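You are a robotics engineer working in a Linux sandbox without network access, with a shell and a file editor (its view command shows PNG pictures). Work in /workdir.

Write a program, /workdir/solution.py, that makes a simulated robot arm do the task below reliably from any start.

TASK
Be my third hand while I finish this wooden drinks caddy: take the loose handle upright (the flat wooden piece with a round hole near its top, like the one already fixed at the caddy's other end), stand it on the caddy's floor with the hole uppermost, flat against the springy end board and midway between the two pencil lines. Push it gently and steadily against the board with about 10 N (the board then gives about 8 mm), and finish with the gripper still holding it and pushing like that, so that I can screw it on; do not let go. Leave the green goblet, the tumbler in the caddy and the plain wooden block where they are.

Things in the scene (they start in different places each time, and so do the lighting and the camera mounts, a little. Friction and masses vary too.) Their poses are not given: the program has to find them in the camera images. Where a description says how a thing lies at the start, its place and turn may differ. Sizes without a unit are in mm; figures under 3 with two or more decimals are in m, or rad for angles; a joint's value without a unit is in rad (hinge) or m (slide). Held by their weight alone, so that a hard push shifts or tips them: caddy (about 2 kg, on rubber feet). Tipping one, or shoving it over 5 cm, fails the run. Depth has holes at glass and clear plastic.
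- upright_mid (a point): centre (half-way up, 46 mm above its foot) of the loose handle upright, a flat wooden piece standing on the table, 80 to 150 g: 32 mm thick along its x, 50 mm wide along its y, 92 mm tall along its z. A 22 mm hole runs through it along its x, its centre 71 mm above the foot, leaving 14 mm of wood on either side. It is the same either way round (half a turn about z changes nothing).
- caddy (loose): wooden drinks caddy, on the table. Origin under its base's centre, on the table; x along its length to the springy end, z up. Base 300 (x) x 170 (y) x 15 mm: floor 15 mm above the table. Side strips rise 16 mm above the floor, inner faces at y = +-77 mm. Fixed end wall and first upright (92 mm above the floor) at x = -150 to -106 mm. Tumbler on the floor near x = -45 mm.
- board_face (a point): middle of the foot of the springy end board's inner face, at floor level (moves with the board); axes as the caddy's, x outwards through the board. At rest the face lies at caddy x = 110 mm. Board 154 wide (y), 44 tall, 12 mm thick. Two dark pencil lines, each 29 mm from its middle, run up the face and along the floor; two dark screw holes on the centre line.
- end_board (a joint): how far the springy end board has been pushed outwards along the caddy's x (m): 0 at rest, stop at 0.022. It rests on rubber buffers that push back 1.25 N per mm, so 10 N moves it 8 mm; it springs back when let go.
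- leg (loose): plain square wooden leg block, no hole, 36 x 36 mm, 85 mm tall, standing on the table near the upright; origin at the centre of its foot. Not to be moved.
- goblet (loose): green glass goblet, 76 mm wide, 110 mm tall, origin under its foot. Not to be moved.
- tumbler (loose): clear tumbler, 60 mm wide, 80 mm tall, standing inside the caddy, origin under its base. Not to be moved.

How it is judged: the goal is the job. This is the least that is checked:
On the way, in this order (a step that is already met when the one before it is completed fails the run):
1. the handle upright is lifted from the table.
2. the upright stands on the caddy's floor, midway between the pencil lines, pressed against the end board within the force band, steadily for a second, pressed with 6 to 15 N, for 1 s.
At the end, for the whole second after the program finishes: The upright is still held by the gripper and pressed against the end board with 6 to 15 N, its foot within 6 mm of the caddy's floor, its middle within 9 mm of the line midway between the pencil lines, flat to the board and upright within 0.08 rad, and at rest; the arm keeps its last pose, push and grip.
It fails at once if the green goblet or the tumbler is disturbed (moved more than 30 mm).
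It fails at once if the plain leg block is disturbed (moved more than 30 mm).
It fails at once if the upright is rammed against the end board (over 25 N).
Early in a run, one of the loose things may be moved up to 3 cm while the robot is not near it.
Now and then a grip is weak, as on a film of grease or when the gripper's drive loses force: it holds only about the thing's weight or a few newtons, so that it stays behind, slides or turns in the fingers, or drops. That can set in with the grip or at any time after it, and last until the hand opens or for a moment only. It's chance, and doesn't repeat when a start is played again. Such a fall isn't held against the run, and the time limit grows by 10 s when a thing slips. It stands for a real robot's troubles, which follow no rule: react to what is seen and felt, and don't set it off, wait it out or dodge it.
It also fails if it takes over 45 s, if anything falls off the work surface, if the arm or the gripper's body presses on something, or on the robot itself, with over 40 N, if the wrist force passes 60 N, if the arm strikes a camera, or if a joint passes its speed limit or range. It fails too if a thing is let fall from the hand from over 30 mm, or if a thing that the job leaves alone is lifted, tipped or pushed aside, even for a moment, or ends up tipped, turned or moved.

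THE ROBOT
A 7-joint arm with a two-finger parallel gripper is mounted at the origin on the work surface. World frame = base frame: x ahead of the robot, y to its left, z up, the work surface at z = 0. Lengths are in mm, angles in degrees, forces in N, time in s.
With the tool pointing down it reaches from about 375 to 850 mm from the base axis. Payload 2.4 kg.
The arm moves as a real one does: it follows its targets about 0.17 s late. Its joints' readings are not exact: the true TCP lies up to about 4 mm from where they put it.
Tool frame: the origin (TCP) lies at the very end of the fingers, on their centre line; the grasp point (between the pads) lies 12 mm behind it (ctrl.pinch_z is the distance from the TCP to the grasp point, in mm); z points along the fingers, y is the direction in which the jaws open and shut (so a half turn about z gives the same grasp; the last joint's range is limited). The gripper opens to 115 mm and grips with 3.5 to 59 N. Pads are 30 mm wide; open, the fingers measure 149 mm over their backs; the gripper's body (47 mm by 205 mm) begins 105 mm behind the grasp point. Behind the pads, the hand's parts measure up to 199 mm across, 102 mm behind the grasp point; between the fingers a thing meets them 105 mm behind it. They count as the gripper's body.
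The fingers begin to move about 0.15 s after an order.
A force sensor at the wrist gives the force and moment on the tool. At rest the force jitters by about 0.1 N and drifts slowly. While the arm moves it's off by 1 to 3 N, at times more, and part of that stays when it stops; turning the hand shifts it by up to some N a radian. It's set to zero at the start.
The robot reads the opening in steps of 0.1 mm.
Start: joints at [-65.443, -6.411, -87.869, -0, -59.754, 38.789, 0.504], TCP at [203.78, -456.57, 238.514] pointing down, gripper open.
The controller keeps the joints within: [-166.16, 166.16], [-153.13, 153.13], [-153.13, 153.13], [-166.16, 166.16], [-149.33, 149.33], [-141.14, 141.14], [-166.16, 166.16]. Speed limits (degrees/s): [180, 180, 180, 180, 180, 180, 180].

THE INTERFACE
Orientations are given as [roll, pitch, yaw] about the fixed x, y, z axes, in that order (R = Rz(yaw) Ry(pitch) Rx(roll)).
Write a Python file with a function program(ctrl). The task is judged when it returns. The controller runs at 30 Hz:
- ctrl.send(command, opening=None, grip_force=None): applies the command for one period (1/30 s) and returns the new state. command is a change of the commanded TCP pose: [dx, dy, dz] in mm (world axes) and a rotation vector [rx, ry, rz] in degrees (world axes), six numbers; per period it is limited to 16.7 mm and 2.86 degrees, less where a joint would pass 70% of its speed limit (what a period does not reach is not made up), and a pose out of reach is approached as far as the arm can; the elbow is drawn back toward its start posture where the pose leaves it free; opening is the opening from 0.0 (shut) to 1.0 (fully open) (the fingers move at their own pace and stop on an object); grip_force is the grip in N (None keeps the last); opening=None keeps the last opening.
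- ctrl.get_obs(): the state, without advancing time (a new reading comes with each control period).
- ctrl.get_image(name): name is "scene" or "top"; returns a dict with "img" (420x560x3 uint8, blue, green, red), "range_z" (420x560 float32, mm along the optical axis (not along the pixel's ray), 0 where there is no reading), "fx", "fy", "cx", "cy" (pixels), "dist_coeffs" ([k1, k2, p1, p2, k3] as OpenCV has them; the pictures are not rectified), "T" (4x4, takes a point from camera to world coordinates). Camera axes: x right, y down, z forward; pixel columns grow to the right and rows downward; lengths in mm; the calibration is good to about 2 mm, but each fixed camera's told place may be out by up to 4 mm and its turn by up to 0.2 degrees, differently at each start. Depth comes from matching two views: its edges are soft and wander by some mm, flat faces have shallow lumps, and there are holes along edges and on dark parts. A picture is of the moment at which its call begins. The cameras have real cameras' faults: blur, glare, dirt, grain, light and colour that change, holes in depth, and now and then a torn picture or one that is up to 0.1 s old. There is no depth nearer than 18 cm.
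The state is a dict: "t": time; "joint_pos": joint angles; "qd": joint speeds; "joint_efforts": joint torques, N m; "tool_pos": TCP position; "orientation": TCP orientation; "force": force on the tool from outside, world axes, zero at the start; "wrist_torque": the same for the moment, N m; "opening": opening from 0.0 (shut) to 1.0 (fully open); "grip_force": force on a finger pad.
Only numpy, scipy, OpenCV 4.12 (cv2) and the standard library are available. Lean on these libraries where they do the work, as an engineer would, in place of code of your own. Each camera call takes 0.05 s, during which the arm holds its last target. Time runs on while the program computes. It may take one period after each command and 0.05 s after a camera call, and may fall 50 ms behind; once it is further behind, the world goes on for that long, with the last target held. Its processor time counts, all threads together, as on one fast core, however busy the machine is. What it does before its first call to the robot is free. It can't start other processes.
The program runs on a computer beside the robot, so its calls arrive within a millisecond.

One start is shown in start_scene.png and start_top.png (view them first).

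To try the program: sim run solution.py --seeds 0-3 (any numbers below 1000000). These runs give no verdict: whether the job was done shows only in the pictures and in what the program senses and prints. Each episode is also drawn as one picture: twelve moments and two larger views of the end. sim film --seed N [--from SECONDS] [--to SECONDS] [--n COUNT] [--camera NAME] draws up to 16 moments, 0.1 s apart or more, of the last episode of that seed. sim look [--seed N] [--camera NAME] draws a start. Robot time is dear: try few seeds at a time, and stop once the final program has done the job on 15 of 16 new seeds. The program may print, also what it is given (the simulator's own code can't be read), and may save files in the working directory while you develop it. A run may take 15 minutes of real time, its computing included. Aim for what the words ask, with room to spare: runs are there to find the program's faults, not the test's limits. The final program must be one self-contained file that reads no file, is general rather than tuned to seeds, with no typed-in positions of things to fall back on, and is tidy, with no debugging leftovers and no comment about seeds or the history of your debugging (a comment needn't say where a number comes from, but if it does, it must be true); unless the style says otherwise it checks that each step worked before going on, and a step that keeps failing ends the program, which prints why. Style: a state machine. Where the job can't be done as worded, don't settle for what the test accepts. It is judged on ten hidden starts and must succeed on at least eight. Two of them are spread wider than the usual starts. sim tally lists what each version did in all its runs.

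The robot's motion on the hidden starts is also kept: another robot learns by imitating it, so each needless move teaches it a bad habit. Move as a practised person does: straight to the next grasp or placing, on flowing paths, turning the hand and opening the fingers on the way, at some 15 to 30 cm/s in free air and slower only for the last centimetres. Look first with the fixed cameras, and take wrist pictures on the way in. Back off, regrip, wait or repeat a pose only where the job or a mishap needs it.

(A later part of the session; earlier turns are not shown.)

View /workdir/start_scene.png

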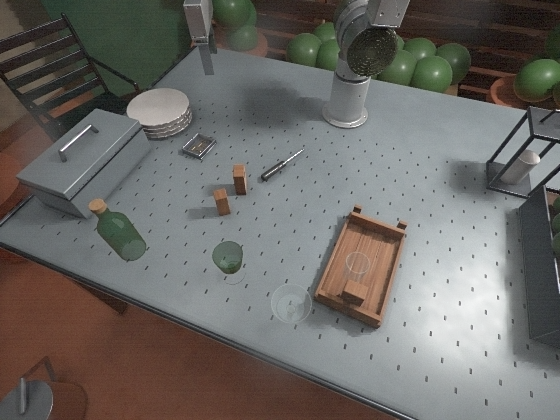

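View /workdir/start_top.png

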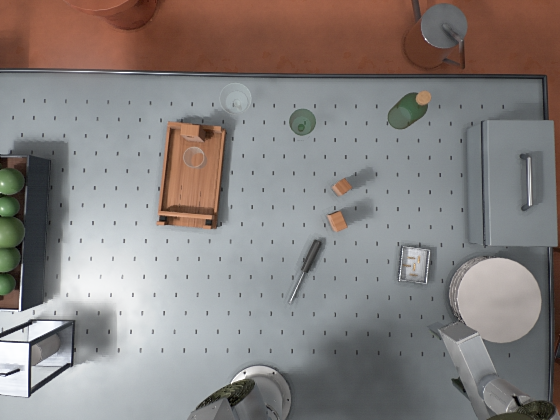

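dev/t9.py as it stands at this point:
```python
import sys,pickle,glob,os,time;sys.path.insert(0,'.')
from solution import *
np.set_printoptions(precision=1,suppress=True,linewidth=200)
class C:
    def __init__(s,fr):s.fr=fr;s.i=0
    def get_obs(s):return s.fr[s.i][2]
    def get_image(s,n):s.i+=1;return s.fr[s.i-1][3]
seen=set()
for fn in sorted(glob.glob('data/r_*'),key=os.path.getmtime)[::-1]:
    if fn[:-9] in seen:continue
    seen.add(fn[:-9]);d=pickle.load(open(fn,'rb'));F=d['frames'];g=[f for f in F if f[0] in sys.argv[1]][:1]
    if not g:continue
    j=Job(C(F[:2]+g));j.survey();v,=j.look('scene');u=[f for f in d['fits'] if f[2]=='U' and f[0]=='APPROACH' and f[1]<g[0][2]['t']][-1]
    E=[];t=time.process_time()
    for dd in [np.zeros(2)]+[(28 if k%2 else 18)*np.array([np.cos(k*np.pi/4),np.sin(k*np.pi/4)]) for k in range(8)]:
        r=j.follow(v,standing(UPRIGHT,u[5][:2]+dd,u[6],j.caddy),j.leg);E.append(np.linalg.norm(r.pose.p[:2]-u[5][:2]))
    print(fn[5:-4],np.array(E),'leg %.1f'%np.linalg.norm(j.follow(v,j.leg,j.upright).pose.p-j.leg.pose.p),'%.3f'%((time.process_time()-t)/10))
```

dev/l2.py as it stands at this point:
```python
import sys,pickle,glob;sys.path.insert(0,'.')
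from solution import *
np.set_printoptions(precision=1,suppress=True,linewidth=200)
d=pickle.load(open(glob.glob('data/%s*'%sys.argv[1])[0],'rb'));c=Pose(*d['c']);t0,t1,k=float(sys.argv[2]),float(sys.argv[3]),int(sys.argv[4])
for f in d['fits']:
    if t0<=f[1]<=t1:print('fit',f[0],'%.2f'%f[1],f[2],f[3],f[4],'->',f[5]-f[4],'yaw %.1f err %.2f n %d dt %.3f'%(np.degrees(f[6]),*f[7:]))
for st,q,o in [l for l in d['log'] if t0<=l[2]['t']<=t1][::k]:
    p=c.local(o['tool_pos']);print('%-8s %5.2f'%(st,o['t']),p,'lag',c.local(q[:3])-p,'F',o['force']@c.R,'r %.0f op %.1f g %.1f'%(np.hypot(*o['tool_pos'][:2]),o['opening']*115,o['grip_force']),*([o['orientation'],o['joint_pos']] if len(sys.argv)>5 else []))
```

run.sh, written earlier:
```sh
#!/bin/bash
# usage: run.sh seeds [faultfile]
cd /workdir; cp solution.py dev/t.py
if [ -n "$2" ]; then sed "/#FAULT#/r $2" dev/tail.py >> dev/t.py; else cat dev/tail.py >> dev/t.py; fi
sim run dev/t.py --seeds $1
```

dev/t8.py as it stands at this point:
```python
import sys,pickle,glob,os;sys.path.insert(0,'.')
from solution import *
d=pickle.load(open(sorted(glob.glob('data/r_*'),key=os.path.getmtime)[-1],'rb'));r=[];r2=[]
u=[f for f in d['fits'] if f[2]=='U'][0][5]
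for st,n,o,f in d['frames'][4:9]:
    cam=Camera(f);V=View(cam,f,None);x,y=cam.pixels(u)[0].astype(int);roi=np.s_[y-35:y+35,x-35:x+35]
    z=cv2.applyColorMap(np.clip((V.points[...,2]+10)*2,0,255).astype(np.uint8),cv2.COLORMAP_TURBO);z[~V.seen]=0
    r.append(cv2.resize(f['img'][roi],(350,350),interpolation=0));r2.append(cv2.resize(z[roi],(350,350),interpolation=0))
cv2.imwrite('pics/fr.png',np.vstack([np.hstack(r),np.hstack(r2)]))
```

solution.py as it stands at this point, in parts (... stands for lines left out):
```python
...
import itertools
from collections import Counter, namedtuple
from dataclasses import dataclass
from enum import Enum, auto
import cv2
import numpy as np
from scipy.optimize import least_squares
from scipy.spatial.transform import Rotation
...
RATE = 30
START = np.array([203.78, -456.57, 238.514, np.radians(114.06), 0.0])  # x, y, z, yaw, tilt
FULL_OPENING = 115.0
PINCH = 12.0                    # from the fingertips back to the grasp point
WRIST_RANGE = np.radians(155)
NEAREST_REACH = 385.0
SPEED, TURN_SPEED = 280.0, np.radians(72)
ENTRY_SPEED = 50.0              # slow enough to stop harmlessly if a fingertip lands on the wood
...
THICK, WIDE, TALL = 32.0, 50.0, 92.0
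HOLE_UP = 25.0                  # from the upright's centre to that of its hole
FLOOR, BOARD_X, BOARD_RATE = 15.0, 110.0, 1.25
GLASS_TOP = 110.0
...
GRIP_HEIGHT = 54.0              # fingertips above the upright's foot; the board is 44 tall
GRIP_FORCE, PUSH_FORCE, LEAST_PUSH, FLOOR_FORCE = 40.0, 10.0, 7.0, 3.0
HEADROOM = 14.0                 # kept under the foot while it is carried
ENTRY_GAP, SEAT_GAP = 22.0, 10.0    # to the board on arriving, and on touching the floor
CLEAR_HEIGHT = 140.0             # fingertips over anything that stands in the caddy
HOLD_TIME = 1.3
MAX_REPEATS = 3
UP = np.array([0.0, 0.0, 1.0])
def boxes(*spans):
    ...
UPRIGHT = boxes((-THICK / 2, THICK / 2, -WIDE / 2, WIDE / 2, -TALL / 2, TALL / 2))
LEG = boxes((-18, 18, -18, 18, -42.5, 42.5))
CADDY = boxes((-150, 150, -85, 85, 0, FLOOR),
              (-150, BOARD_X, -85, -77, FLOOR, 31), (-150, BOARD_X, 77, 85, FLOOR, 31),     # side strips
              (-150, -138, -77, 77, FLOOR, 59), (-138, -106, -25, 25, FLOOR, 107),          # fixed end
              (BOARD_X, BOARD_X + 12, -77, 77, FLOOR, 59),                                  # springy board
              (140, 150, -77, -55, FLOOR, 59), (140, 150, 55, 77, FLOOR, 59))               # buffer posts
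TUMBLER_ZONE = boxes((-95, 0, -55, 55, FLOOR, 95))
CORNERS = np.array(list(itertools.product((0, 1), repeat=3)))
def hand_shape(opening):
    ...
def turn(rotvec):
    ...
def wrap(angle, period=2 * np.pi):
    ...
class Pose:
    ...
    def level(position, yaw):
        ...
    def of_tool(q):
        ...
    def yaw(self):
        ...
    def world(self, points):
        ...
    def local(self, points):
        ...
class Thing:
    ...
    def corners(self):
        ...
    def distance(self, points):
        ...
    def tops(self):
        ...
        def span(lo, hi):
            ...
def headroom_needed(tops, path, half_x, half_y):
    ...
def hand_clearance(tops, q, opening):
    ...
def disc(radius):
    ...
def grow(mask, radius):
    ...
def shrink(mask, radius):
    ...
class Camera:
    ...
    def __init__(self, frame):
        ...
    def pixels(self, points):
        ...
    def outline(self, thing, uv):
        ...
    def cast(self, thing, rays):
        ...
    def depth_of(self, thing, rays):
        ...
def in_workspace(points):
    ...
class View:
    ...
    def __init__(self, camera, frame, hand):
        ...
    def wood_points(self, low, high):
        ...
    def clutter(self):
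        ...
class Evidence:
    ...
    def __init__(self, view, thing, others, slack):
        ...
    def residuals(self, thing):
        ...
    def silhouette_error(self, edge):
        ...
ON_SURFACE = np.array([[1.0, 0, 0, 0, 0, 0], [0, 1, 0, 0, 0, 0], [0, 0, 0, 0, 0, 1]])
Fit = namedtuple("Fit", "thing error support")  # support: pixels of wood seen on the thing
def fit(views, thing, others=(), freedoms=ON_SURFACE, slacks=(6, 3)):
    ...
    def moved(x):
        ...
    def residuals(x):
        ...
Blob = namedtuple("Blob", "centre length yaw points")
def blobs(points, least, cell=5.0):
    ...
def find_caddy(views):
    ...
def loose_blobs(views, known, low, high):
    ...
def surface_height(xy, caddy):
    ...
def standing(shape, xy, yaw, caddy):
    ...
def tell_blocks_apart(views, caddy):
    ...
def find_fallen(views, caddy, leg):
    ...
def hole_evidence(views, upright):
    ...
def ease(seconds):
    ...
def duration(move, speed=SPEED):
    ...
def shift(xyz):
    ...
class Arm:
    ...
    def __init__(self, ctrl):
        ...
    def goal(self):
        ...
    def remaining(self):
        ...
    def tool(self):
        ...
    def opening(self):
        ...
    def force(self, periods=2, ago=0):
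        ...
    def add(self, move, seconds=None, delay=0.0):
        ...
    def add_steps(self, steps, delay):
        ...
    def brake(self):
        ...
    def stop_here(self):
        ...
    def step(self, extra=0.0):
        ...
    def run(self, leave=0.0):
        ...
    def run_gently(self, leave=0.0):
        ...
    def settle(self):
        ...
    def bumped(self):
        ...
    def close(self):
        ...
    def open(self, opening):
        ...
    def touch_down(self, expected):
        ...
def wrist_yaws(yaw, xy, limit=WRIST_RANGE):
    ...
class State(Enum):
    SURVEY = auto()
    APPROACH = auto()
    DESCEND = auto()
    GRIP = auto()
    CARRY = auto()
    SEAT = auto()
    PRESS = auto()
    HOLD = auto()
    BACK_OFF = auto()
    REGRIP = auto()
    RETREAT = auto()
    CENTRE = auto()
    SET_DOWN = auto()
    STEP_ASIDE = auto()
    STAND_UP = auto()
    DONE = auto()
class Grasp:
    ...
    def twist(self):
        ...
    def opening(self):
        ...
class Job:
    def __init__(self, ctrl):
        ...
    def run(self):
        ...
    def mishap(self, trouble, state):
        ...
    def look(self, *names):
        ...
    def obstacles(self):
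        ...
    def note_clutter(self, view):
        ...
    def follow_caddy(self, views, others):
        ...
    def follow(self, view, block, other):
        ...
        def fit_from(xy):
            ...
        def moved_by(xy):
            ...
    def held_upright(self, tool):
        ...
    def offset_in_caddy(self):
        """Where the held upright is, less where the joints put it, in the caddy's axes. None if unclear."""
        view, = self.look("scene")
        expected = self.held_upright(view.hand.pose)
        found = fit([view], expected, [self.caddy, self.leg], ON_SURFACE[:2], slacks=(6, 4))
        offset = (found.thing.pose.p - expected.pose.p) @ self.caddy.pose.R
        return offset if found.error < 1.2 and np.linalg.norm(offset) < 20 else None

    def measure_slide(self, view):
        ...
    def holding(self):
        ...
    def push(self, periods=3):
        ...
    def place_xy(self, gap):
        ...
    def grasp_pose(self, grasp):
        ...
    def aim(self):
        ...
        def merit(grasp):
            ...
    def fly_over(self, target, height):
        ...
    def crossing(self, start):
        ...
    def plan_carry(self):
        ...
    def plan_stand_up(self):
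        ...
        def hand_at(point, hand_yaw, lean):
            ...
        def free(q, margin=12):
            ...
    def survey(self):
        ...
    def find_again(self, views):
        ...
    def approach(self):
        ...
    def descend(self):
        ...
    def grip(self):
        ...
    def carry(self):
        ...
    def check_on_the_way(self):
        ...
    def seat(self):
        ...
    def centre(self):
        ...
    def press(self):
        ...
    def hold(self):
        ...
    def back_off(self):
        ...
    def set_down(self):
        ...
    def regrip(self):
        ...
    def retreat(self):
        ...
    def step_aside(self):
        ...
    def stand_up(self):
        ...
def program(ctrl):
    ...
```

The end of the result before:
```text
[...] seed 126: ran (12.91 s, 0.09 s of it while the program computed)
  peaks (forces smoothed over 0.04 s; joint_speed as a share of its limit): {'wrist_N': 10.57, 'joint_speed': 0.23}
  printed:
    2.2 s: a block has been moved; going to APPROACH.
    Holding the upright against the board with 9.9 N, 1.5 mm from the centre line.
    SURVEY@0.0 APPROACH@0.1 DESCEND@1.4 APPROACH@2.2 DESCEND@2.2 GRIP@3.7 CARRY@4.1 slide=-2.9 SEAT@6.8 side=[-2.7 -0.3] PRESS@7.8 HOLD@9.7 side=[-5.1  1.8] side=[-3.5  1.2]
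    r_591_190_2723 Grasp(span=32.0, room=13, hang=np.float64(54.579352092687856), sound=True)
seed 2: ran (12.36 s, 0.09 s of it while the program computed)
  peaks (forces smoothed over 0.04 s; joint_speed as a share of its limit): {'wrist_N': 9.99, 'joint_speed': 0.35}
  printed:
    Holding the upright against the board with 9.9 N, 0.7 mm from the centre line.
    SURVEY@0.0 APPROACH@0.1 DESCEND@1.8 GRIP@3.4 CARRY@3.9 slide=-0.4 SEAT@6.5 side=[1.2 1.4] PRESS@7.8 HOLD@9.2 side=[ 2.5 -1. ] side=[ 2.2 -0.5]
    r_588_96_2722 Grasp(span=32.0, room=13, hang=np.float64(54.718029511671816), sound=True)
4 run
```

```bash
cd /workdir; cat > dev/f_hit.py <<'E'
def FAULT(s,opening,force):
    j=s.job
    if not hasattr(s,'k'):
        s.k=1;f=j.follow
        def fol(v,b,o):
            if j.troubles or b.shape is LEG:return f(v,b,o)
            if s.k==1:s.k=2;u=f(v,b,o);return Thing(u.shape,Pose(u.pose.world([24,0,0]),u.pose.R))
            return b
        j.follow=fol
    return opening,force
E
dev/run.sh 7,100 dev/f_hit.py | grep -v drawn; dev/run.sh 100 | grep -v drawn; OMP_NUM_THREADS=1 python3 dev/t9.py DESCEND; python3 dev/l2.py r_544_34_2477 3.3 3.5 100|head -3;  sed -i "s/d\['frames'\]\[4:9\]/d['frames'][1:6]/" dev/t8.py; python3 dev/t8.py
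```

View /workdir/pics/fr.png

```text
seed 7: ran (14.19 s, 0.21 s of it while the program computed)
  peaks (forces smoothed over 0.04 s; joint_speed as a share of its limit): {'wrist_N': 29.44, 'joint_speed': 0.26}
  printed:
    2.7 s: the fingers met something on the way down; going to RETREAT.
    Holding the upright against the board with 10.2 N, 0.8 mm from the centre line.
    SURVEY@0.0 APPROACH@0.1 DESCEND@1.5 RETREAT@2.7 SURVEY@3.7 APPROACH@3.8 DESCEND@3.8 GRIP@5.8 CARRY@6.2 slide=-0.6 SEAT@8.6 side=[ 0.1 -1.5] PRESS@9.6 HOLD@11.0 side=[ 1.3 -1.5] side=[ 1.  -0.2]
    r_570_158_2753 Grasp(span=32.0, room=13, hang=np.float64(54.53271671167195), sound=True)
seed 100: ran (14.46 s, 0.21 s of it while the program computed)
  peaks (forces smoothed over 0.04 s; joint_speed as a share of its limit): {'wrist_N': 27.35, 'joint_speed': 0.47}
  printed:
    3.1 s: the fingers met something on the way down; going to RETREAT.
    Holding the upright against the board with 9.9 N, 2.0 mm from the centre line.
    SURVEY@0.0 APPROACH@0.1 DESCEND@1.9 RETREAT@3.1 SURVEY@4.1 APPROACH@4.2 DESCEND@4.2 GRIP@5.8 CARRY@6.2 slide=-5.8 SEAT@8.6 side=[ 0.1 -1.1] PRESS@9.8 HOLD@11.3 side=[-0.3 -1.5] side=[-1.4 -2.5]
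    r_544_34_2753 Grasp(span=32.0, room=13, hang=np.float64(54.65379703930457), sound=True)
2 run
seed 100: ran (12.2 s, 0.1 s of it while the program computed)
  peaks (forces smoothed over 0.04 s; joint_speed as a share of its limit): {'wrist_N': 10.91, 'joint_speed': 0.49}
  printed:
    Holding the upright against the board with 9.9 N, 2.1 mm from the centre line.
    SURVEY@0.0 APPROACH@0.1 DESCEND@1.9 GRIP@3.5 CARRY@3.9 slide=-3.1 SEAT@6.3 side=[ 1.2 -1. ] PRESS@7.5 HOLD@9.0 side=[ 0.9 -1.6] side=[ 0.8 -2.7]
    r_544_34_2768 Grasp(span=32.0, room=13, hang=np.float64(54.70126100087321), sound=True)
1 run
r_544_34_2768 [0.4 0.4 0.4 0.4 0.4 0.4 0.5 0.4 0.4] leg 0.3 0.026
r_570_158_2753 [0.9 0.9 0.9 0.9 1.  0.9 1.  1.  0.9] leg 0.6 0.026
r_535_64_2723 [29.6 29.6 28.  29.6 29.6 29.6 29.6 29.6 29.6] leg 0.0 0.027
r_591_190_2723 [17.5 17.5 17.5 17.5 17.5 17.5 17.5 17.5 17.5] leg 0.0 0.033
r_575_53_2722 [23.6 23.6 23.6 23.5 28.  23.5 23.6 23.5 23.6] leg 0.0 0.030
r_588_96_2722 [0.4 0.3 0.3 0.4 0.4 0.3 0.3 0.3 0.3] leg 1.6 0.029
r_546_25_2478 [ 0. 18. 28. 18. 28. 18. 28. 18. 28.] leg 1.7 0.022
r_577_53_2476 [ 0. 18. 28. 18. 28. 18. 28. 18. 28.] leg 0.7 0.025
r_635_138_2475 [ 0. 18. 28. 18. 28. 18. 28. 18. 28.] leg 0.6 0.020
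r_675_22_2463 [ 0. 18. 28. 18. 28. 18. 28. 18. 28.] leg 1.1 0.019
r_541_158_2461 [ 0. 18. 28. 18. 28. 18. 28. 18. 28.] leg 0.8 0.023
r_568_0_2461 [ 0. 18. 28. 18. 28. 18. 28. 18. 28.] leg 1.3 0.020
r_557_163_2445 [ 0. 18. 28. 18. 28. 18. 28. 18. 28.] leg 1.1 0.020
r_588_97_2442 [ 0. 18. 28. 18. 28. 18. 28. 18. 28.] leg 0.4 0.018
r_574_54_2356 [ 0. 18. 28. 18. 28. 18. 28. 18. 28.] leg 0.9 0.020
r_500_194_2351 [ 0. 18. 28. 18. 28. 18. 28. 18. 28.] leg 1.1 0.017
r_574_149_2176 [ 0. 18. 28. 18. 28. 18. 28. 18. 28.] leg 1.5 0.021
r_600_130_2151 [ 0. 18. 28. 18. 28. 18. 28. 18. 28.] leg 1.4 0.021
r_509_237_2061 [ 0. 18. 28. 18. 28. 18. 28. 18. 28.] leg 1.5 0.019
r_577_54_2057 [ 0. 18. 28. 18. 28. 18. 28. 18. 28.] leg 0.8 0.020
r_576_151_2056 [ 0. 18. 28. 18. 28. 18. 28. 18. 28.] leg 1.6 0.021
r_599_69_1915 [ 0. 18. 28. 18. 28. 18. 28. 18. 28.] leg 0.5 0.017
r_599_130_1902 [ 0. 18. 28. 18. 28. 18. 28. 18. 28.] leg 1.3 0.024
r_533_108_1902 [ 0. 18. 28. 18. 28. 18. 28. 18. 28.] leg 1.8 0.021
r_490_180_1895 [ 0. 18. 28. 18. 28. 18. 28. 18. 28.] leg 1.1 0.021
r_530_150_1787 [ 0. 18. 28. 18. 28. 18. 28. 18. 28.] leg 0.4 0.019
fit GRIP 3.42 L 1 [ 481.9 -321.1   42.5] -> [1.6 2.6 0. ] yaw 5.1 err 0.45 n 202 dt 0.008
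fit GRIP 3.42 C 1 [547.   33.5   0. ] -> [-2.  1.  0.] yaw 156.2 err 0.77 n 1066 dt 0.024
APPROACH  3.32 [-142.2  145.3   60.1] lag [-0.8 -0.3 -5.9] F [-0.2 -1.  -1.2] r 636 op 58.0 g 0.0
```

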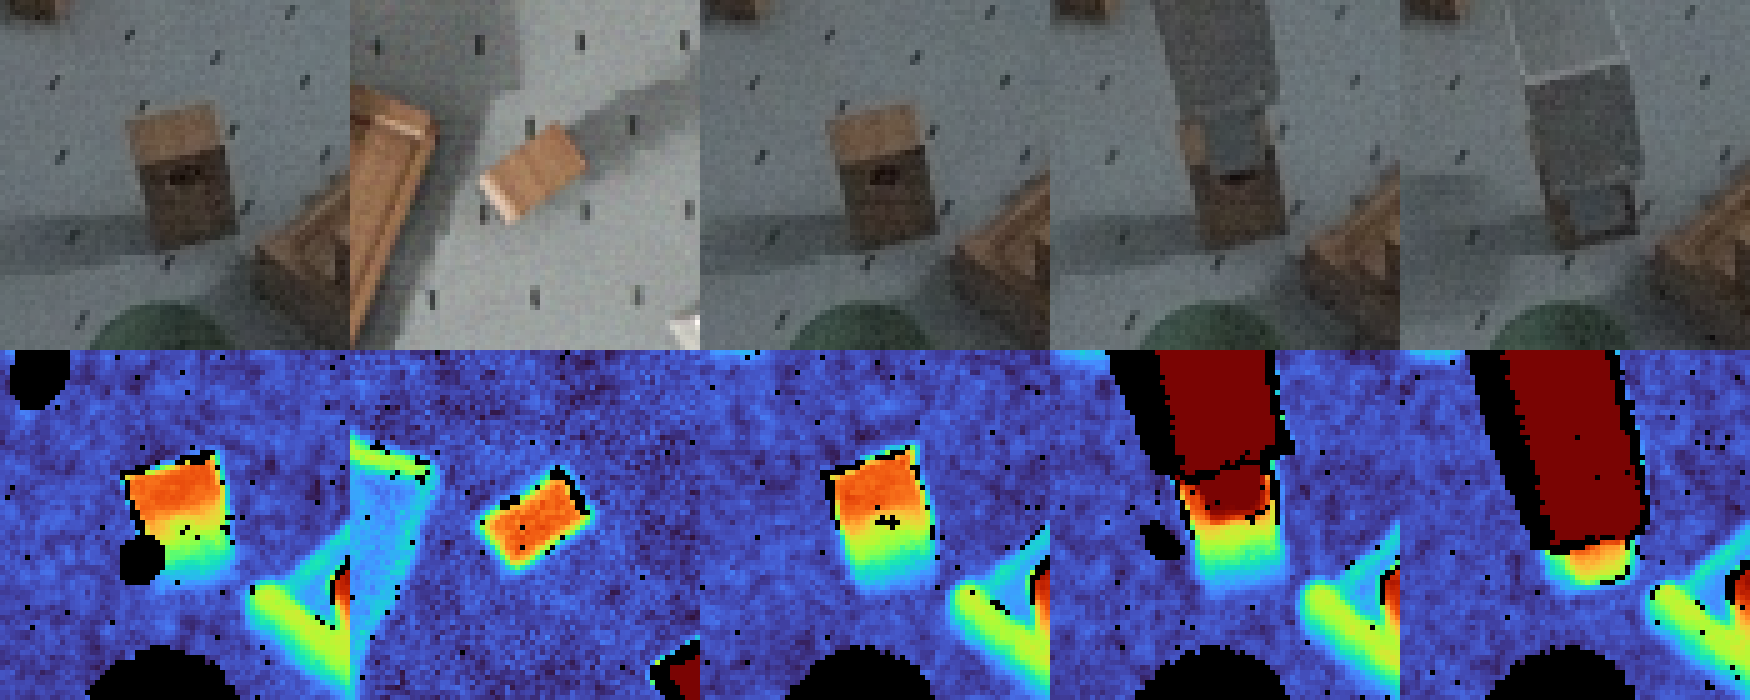

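```bash
cd /workdir; python3 - <<'E'
exec(open('dev/ed.py').read())
rep("ON_SURFACE[:2], slacks=(6, 4))","ON_SURFACE[:2], slacks=(9, 6, 4))")
rep("found.error < 1.2 and np.linalg.norm(offset) < 20","found.error < 1.2 and np.linalg.norm(offset) < 32")
save()
E
cat > dev/t10.py <<'E'
exec(open('dev/t9.py').read().split('seen=set')[0]);seen=set()
for fn in sorted(glob.glob('data/r_*'),key=os.path.getmtime)[::-1]:
    if fn[:-9] in seen:continue
    seen.add(fn[:-9]);d=pickle.load(open(fn,'rb'));F=d['frames'];g=[f for f in F if f[0]=='SEAT'][:1]
    if not g:continue
    j=Job(C(F[:2]+g*9));j.survey();j.caddy.pose=Pose(*d['c']);j.grasp=Grasp(32,13,54.5);h=j.held_upright;E=[];t=time.process_time()
    for dy in(0,12,-12,25,-25):
        j.held_upright=lambda t:(lambda u:Thing(u.shape,Pose(u.pose.p+j.caddy.pose.R[:,1]*dy,u.pose.R)))(h(t))
        o=j.offset_in_caddy();E.append(np.nan if o is None else o[1]+dy)
    print(fn[5:-4],np.array(E),'%.3f'%((time.process_time()-t)/5))
E
OMP_NUM_THREADS=1 python3 dev/t10.py; sim run solution.py --seeds 3000-3007 | grep -v drawn
```

```text
r_544_34_2768 [-1.1 -1.1 -1.1 -1.1 -1.1] 0.014
r_570_158_2753 [-1.5 -1.5 -1.5 -1.5 -1.5] 0.016
r_535_64_2723 [-2.9 -2.9 -2.9 -2.9 -2.9] 0.015
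r_591_190_2723 [-0.3 -0.3 -0.3 -0.3 -0.3] 0.015
r_575_53_2722 [-2.2 -2.2 -2.2 -2.2 -2.2] 0.014
r_588_96_2722 [1.4 1.4 1.4 1.4 1.4] 0.015
r_546_25_2478 [-1.6 -1.6 -1.6 -1.6 -1.6] 0.014
r_577_53_2476 [2.4 2.4 2.4 2.4 2.4] 0.015
r_635_138_2475 [-0.9 -0.9 -0.9 -0.9 -0.9] 0.015
r_675_22_2463 [-1.5 -1.5 -1.5 -1.5 -1.5] 0.014
r_541_158_2461 [0.5 0.5 0.5 0.5 0.5] 0.015
r_568_0_2461 [-0.3 -0.3 -0.3 -0.3 -0.3] 0.014
r_557_163_2445 [2.4 2.4 2.4 2.4 2.4] 0.015
r_588_97_2442 [1.2 1.2 1.2 1.2 1.2] 0.016
r_574_54_2356 [0.2 0.2 0.2 0.2 0.2] 0.014
r_500_194_2351 [-1.2  0.7  nan  2.2  nan] 0.018
r_574_149_2176 [0.7 0.7 0.7 0.7 0.7] 0.016
r_600_130_2151 [1.5 1.5 1.5 1.5 1.5] 0.015
r_509_237_2061 [0.5 0.5 0.5 0.5 0.5] 0.015
r_599_69_1915 [1.5 1.5 1.5 1.5 1.5] 0.015
r_599_130_1902 [1.9 1.9 1.9 1.9 1.9] 0.014
r_533_108_1902 [-1.8 -1.8 -1.8 -1.8 -1.8] 0.014
r_490_180_1895 [-5.8 -5.8 -5.8 -5.7 -5.8] 0.014
r_530_150_1787 [3.4 3.4 3.4 3.4 3.4] 0.015
seed 3000: ran (11.42 s, 0.11 s of it while the program computed)
  peaks (forces smoothed over 0.04 s; joint_speed as a share of its limit): {'wrist_N': 9.98, 'joint_speed': 0.22}
  printed:
    2.0 s: a block has been moved; going to APPROACH.
    Holding the upright against the board with 9.9 N, 0.8 mm from the centre line.
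seed 3001: ran (11.34 s, 0.11 s of it while the program computed)
  peaks (forces smoothed over 0.04 s; joint_speed as a share of its limit): {'wrist_N': 9.97, 'joint_speed': 0.26}
  printed:
    Holding the upright against the board with 9.7 N, 1.2 mm from the centre line.
seed 3002: ran (14.32 s, 0.12 s of it while the program computed)
  peaks (forces smoothed over 0.04 s; joint_speed as a share of its limit): {'wrist_N': 9.82, 'joint_speed': 0.35}
  printed:
    5.5 s: the grip is slipping; going to SET_DOWN.
    8.6 s: the grip has slipped; going to REGRIP.
    Holding the upright against the board with 8.8 N, 0.1 mm from the centre line.
seed 3003: ran (11.79 s, 0.19 s of it while the program computed)
  peaks (forces smoothed over 0.04 s; joint_speed as a share of its limit): {'wrist_N': 10.17, 'joint_speed': 0.42}
  printed:
    Holding the upright against the board with 9.8 N, 0.2 mm from the centre line.
seed 3004: ran (11.56 s, 0.09 s of it while the program computed)
  peaks (forces smoothed over 0.04 s; joint_speed as a share of its limit): {'wrist_N': 9.28, 'joint_speed': 0.23}
  printed:
    8.9 s: the caddy begins to slide, so the push stays as it is; going to HOLD.
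    Holding the upright against the board with 9.2 N, 1.4 mm from the centre line.
seed 3005: ran (12.78 s, 0.1 s of it while the program computed)
  peaks (forces smoothed over 0.04 s; joint_speed as a share of its limit): {'wrist_N': 10.56, 'joint_speed': 0.26}
  printed:
    2.1 s: a block has been moved; going to APPROACH.
    Holding the upright against the board with 10.1 N, 0.7 mm from the centre line.
seed 3006: ran (11.52 s, 0.09 s of it while the program computed)
  peaks (forces smoothed over 0.04 s; joint_speed as a share of its limit): {'wrist_N': 10.26, 'joint_speed': 0.21}
  printed:
    Holding the upright against the board with 9.8 N, 1.8 mm from the centre line.
seed 3007: ran (13.95 s, 0.1 s of it while the program computed)
  peaks (forces smoothed over 0.04 s; joint_speed as a share of its limit): {'wrist_N': 9.82, 'joint_speed': 0.43}
  printed:
    2.1 s: a block has been moved; going to APPROACH.
    4.2 s: the grip is slipping; going to SET_DOWN.
    Holding the upright against the board with 9.8 N, 1.6 mm from the centre line.
8 run
```

```bash
cd /workdir && awk 'length>120' solution.py | head; grep -n -i "seed\|debug\|pickle\|open(" solution.py; sim run solution.py --seeds 3008-3015 2>&1 | tail -120
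```

```text
538:    def open(self, opening):
1067:        arm.open(self.grasp.opening)
1077:        arm.open(self.grasp.opening)
seed 3008: ran (12.92 s, 0.13 s of it while the program computed)
  peaks (forces smoothed over 0.04 s; joint_speed as a share of its limit): {'wrist_N': 9.2, 'joint_speed': 0.31}
  printed:
    0.1 s: the upright can't be told from the leg; going to SURVEY.
    0.2 s: the upright can't be told from the leg; going to SURVEY.
    2.4 s: a block has been moved; going to APPROACH.
    10.2 s: the caddy begins to slide, so the push stays as it is; going to HOLD.
    Holding the upright against the board with 8.6 N, 0.9 mm from the centre line.
seed 3009: ran (11.97 s, 0.11 s of it while the program computed)
  peaks (forces smoothed over 0.04 s; joint_speed as a share of its limit): {'wrist_N': 10.76, 'joint_speed': 0.18}
  printed:
    Holding the upright against the board with 10.3 N, 2.3 mm from the centre line.
seed 3010: ran (11.53 s, 0.12 s of it while the program computed)
  peaks (forces smoothed over 0.04 s; joint_speed as a share of its limit): {'wrist_N': 10.18, 'joint_speed': 0.42}
  printed:
    2.2 s: a block has been moved; going to APPROACH.
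    Holding the upright against the board with 9.8 N, 3.2 mm from the centre line.
seed 3011: ran (12.87 s, 0.09 s of it while the program computed)
  peaks (forces smoothed over 0.04 s; joint_speed as a share of its limit): {'wrist_N': 9.67, 'joint_speed': 0.44}
  printed:
    2.3 s: a block has been moved; going to APPROACH.
    10.2 s: the caddy begins to slide, so the push stays as it is; going to HOLD.
    Holding the upright against the board with 8.7 N, 1.0 mm from the centre line.
seed 3012: ran (11.18 s, 0.08 s of it while the program computed)
  peaks (forces smoothed over 0.04 s; joint_speed as a share of its limit): {'wrist_N': 9.76, 'joint_speed': 0.18}
  printed:
    Holding the upright against the board with 9.9 N, 0.3 mm from the centre line.
seed 3013: ran (11.95 s, 0.12 s of it while the program computed)
  peaks (forces smoothed over 0.04 s; joint_speed as a share of its limit): {'wrist_N': 10.18, 'joint_speed': 0.41}
  printed:
    Holding the upright against the board with 9.8 N, 1.7 mm from the centre line.
seed 3014: ran (11.79 s, 0.11 s of it while the program computed)
  peaks (forces smoothed over 0.04 s; joint_speed as a share of its limit): {'wrist_N': 10.14, 'joint_speed': 0.39}
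  printed:
    1.8 s: a block has been moved; going to APPROACH.
    Holding the upright against the board with 9.9 N, 0.5 mm from the centre line.
seed 3015: ran (11.65 s, 0.1 s of it while the program computed)
  peaks (forces smoothed over 0.04 s; joint_speed as a share of its limit): {'wrist_N': 9.85, 'joint_speed': 0.28}
  printed:
    2.5 s: a block has been moved; going to APPROACH.
    Holding the upright against the board with 9.7 N, 0.1 mm from the centre line.
seed 3008 drawn, picture: /workdir/pics/film_112_3008.png
seed 3009 drawn, picture: /workdir/pics/film_112_3009.png
seed 3010 drawn, picture: /workdir/pics/film_112_3010.png
seed 3011 drawn, picture: /workdir/pics/film_112_3011.png
seed 3012 drawn, picture: /workdir/pics/film_112_3012.png
seed 3013 drawn, picture: /workdir/pics/film_112_3013.png
seed 3014 drawn, picture: /workdir/pics/film_112_3014.png
seed 3015 drawn, picture: /workdir/pics/film_112_3015.png
8 run
```

View /workdir/pics/film_112_3008.png

View /workdir/pics/film_112_3010.png

```bash
cd /workdir && sim tally | tail -40; ls pics/film_*_300[0-7].png
```

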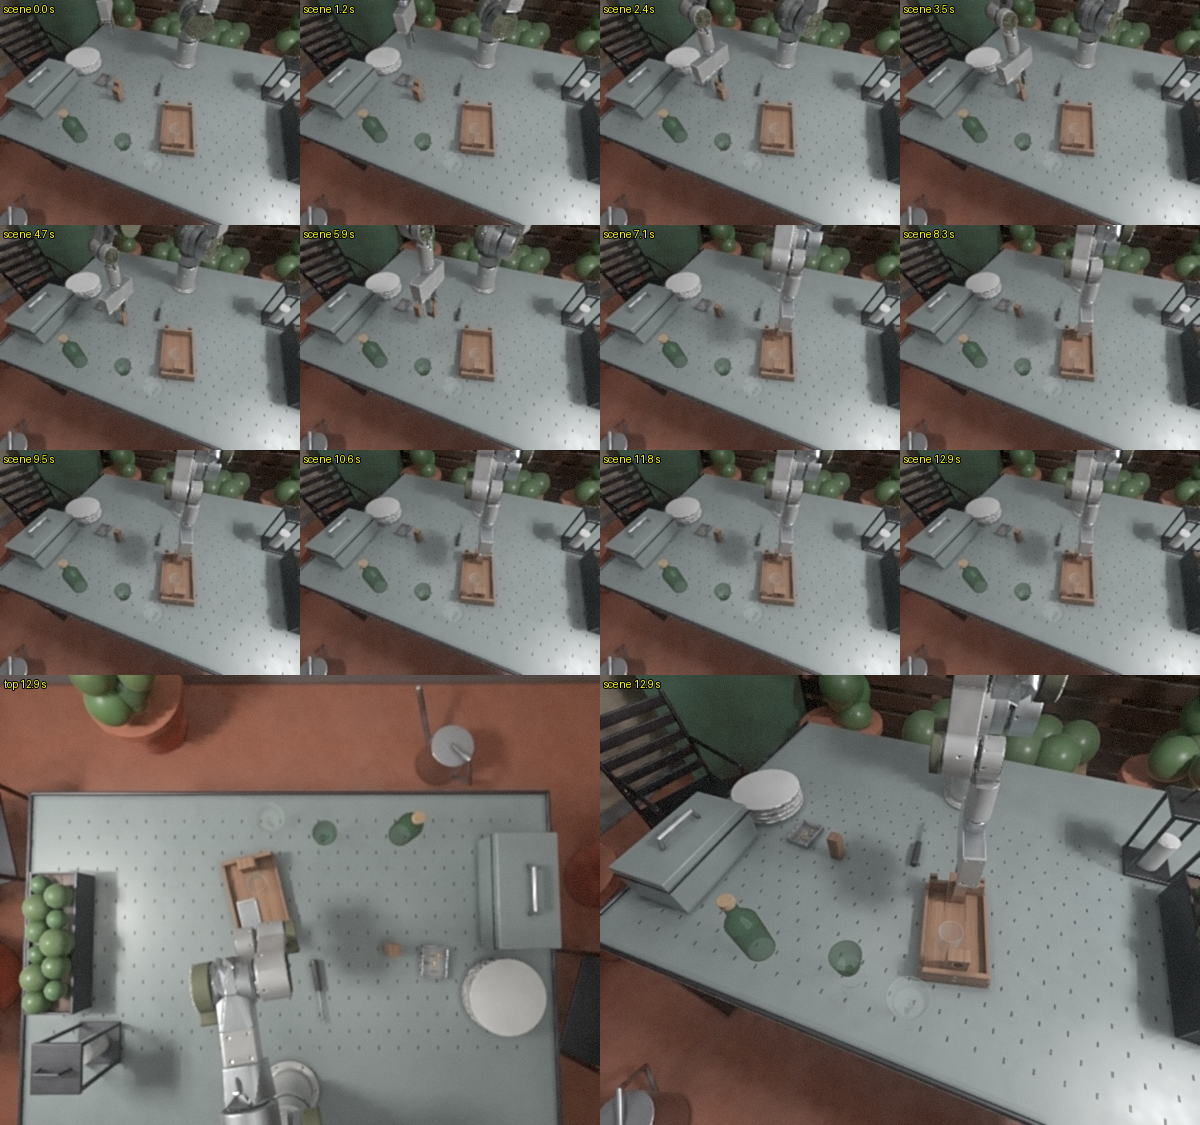

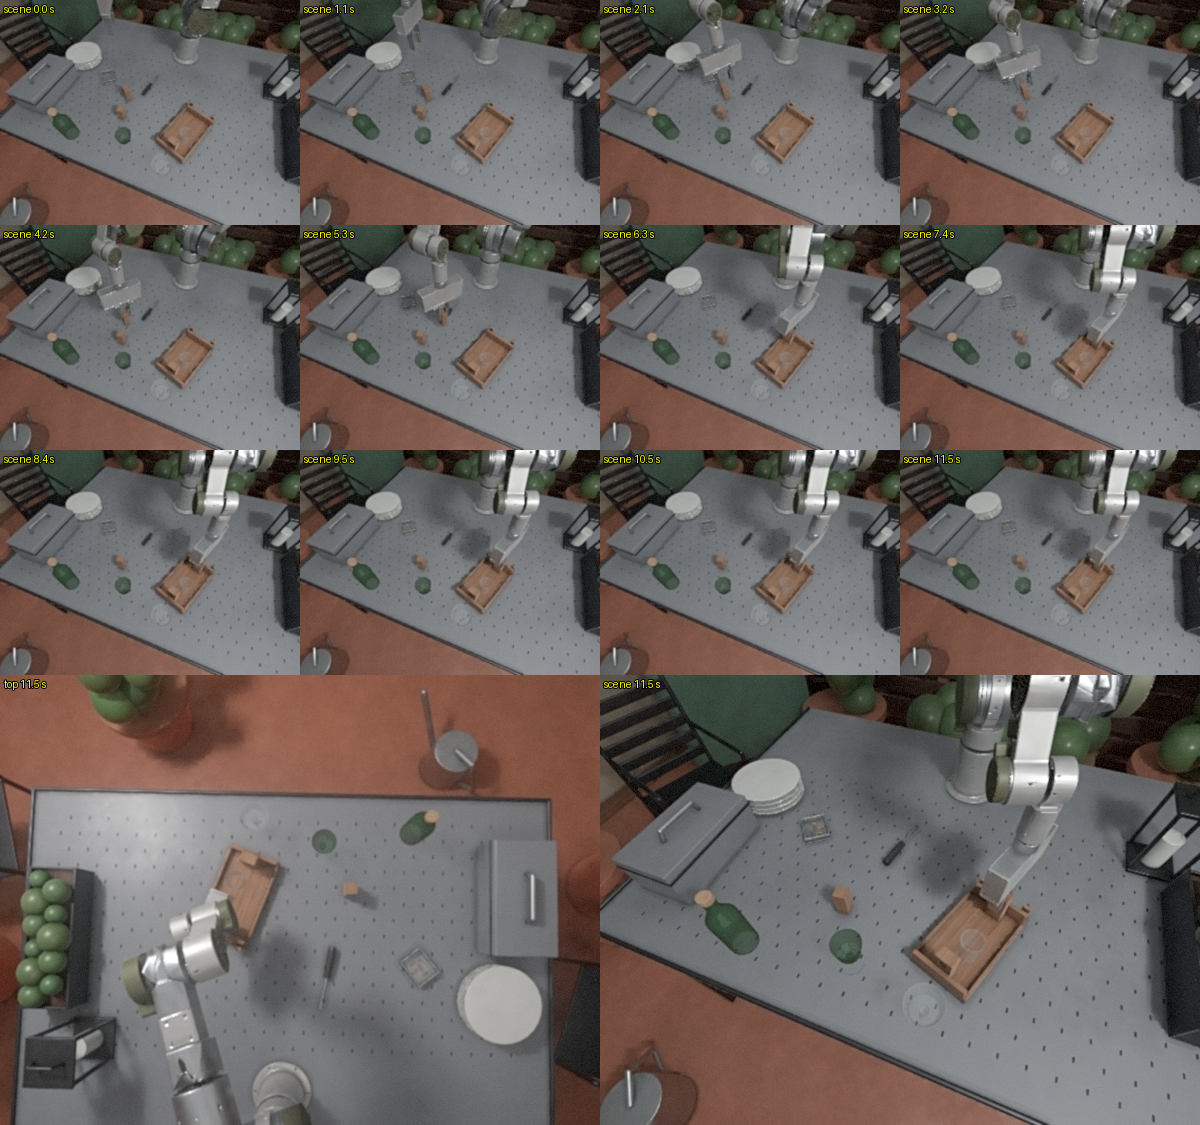

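```text
versions 1-7: 62 runs
version 8, dev/t.py: 4 runs, on seeds 0-3; peak wrist force 26 N, highest fall 15 mm, largest shift of a thing to be left alone 0 mm
version 9, dev/t.py: 2 runs, on seeds 1-2; peak wrist force 14 N, highest fall 19 mm, largest shift of a thing to be left alone 0 mm
version 10, dev/t.py: 8 runs, on seeds 100,113,116,126,128-131; peak wrist force 11 N, highest fall 0 mm, largest shift of a thing to be left alone 0 mm
version 11, solution.py: 8 runs, on seeds 2000-2007; peak wrist force 60 N, highest fall 0 mm, largest shift of a thing to be left alone 2 mm
version 12, dev/t.py: 1 runs, on seeds 2007; peak wrist force 61 N, highest fall 0 mm, largest shift of a thing to be left alone 0 mm
version 13, dev/t.py: 1 runs, on seeds 2007; peak wrist force 3 N, highest fall 0 mm, largest shift of a thing to be left alone 0 mm
version 14, dev/t.py: 1 runs, on seeds 2007; peak wrist force 3 N, highest fall 0 mm, largest shift of a thing to be left alone 0 mm
version 15, dev/t.py: 1 runs, on seeds 2007; peak wrist force 61 N, highest fall 0 mm, largest shift of a thing to be left alone 0 mm
version 16, dev/t.py: 1 runs, on seeds 2007; peak wrist force 61 N, highest fall 0 mm, largest shift of a thing to be left alone 0 mm
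version 17, dev/t.py: 5 runs, on seeds 2-3,100,126,2007; peak wrist force 11 N, highest fall 0 mm, largest shift of a thing to be left alone 0 mm
version 18, dev/t.py: 2 runs, on seeds 7,100; peak wrist force 29 N, highest fall 0 mm, largest shift of a thing to be left alone 0 mm
version 19, solution.py as it stands: 16 runs, on seeds 3000-3015; peak wrist force 11 N, highest fall 0 mm, largest shift of a thing to be left alone 2 mm
pics/film_104_3000.png
pics/film_104_3001.png
pics/film_104_3002.png
pics/film_104_3003.png
pics/film_104_3004.png
pics/film_104_3005.png
pics/film_104_3006.png
pics/film_104_3007.png
```

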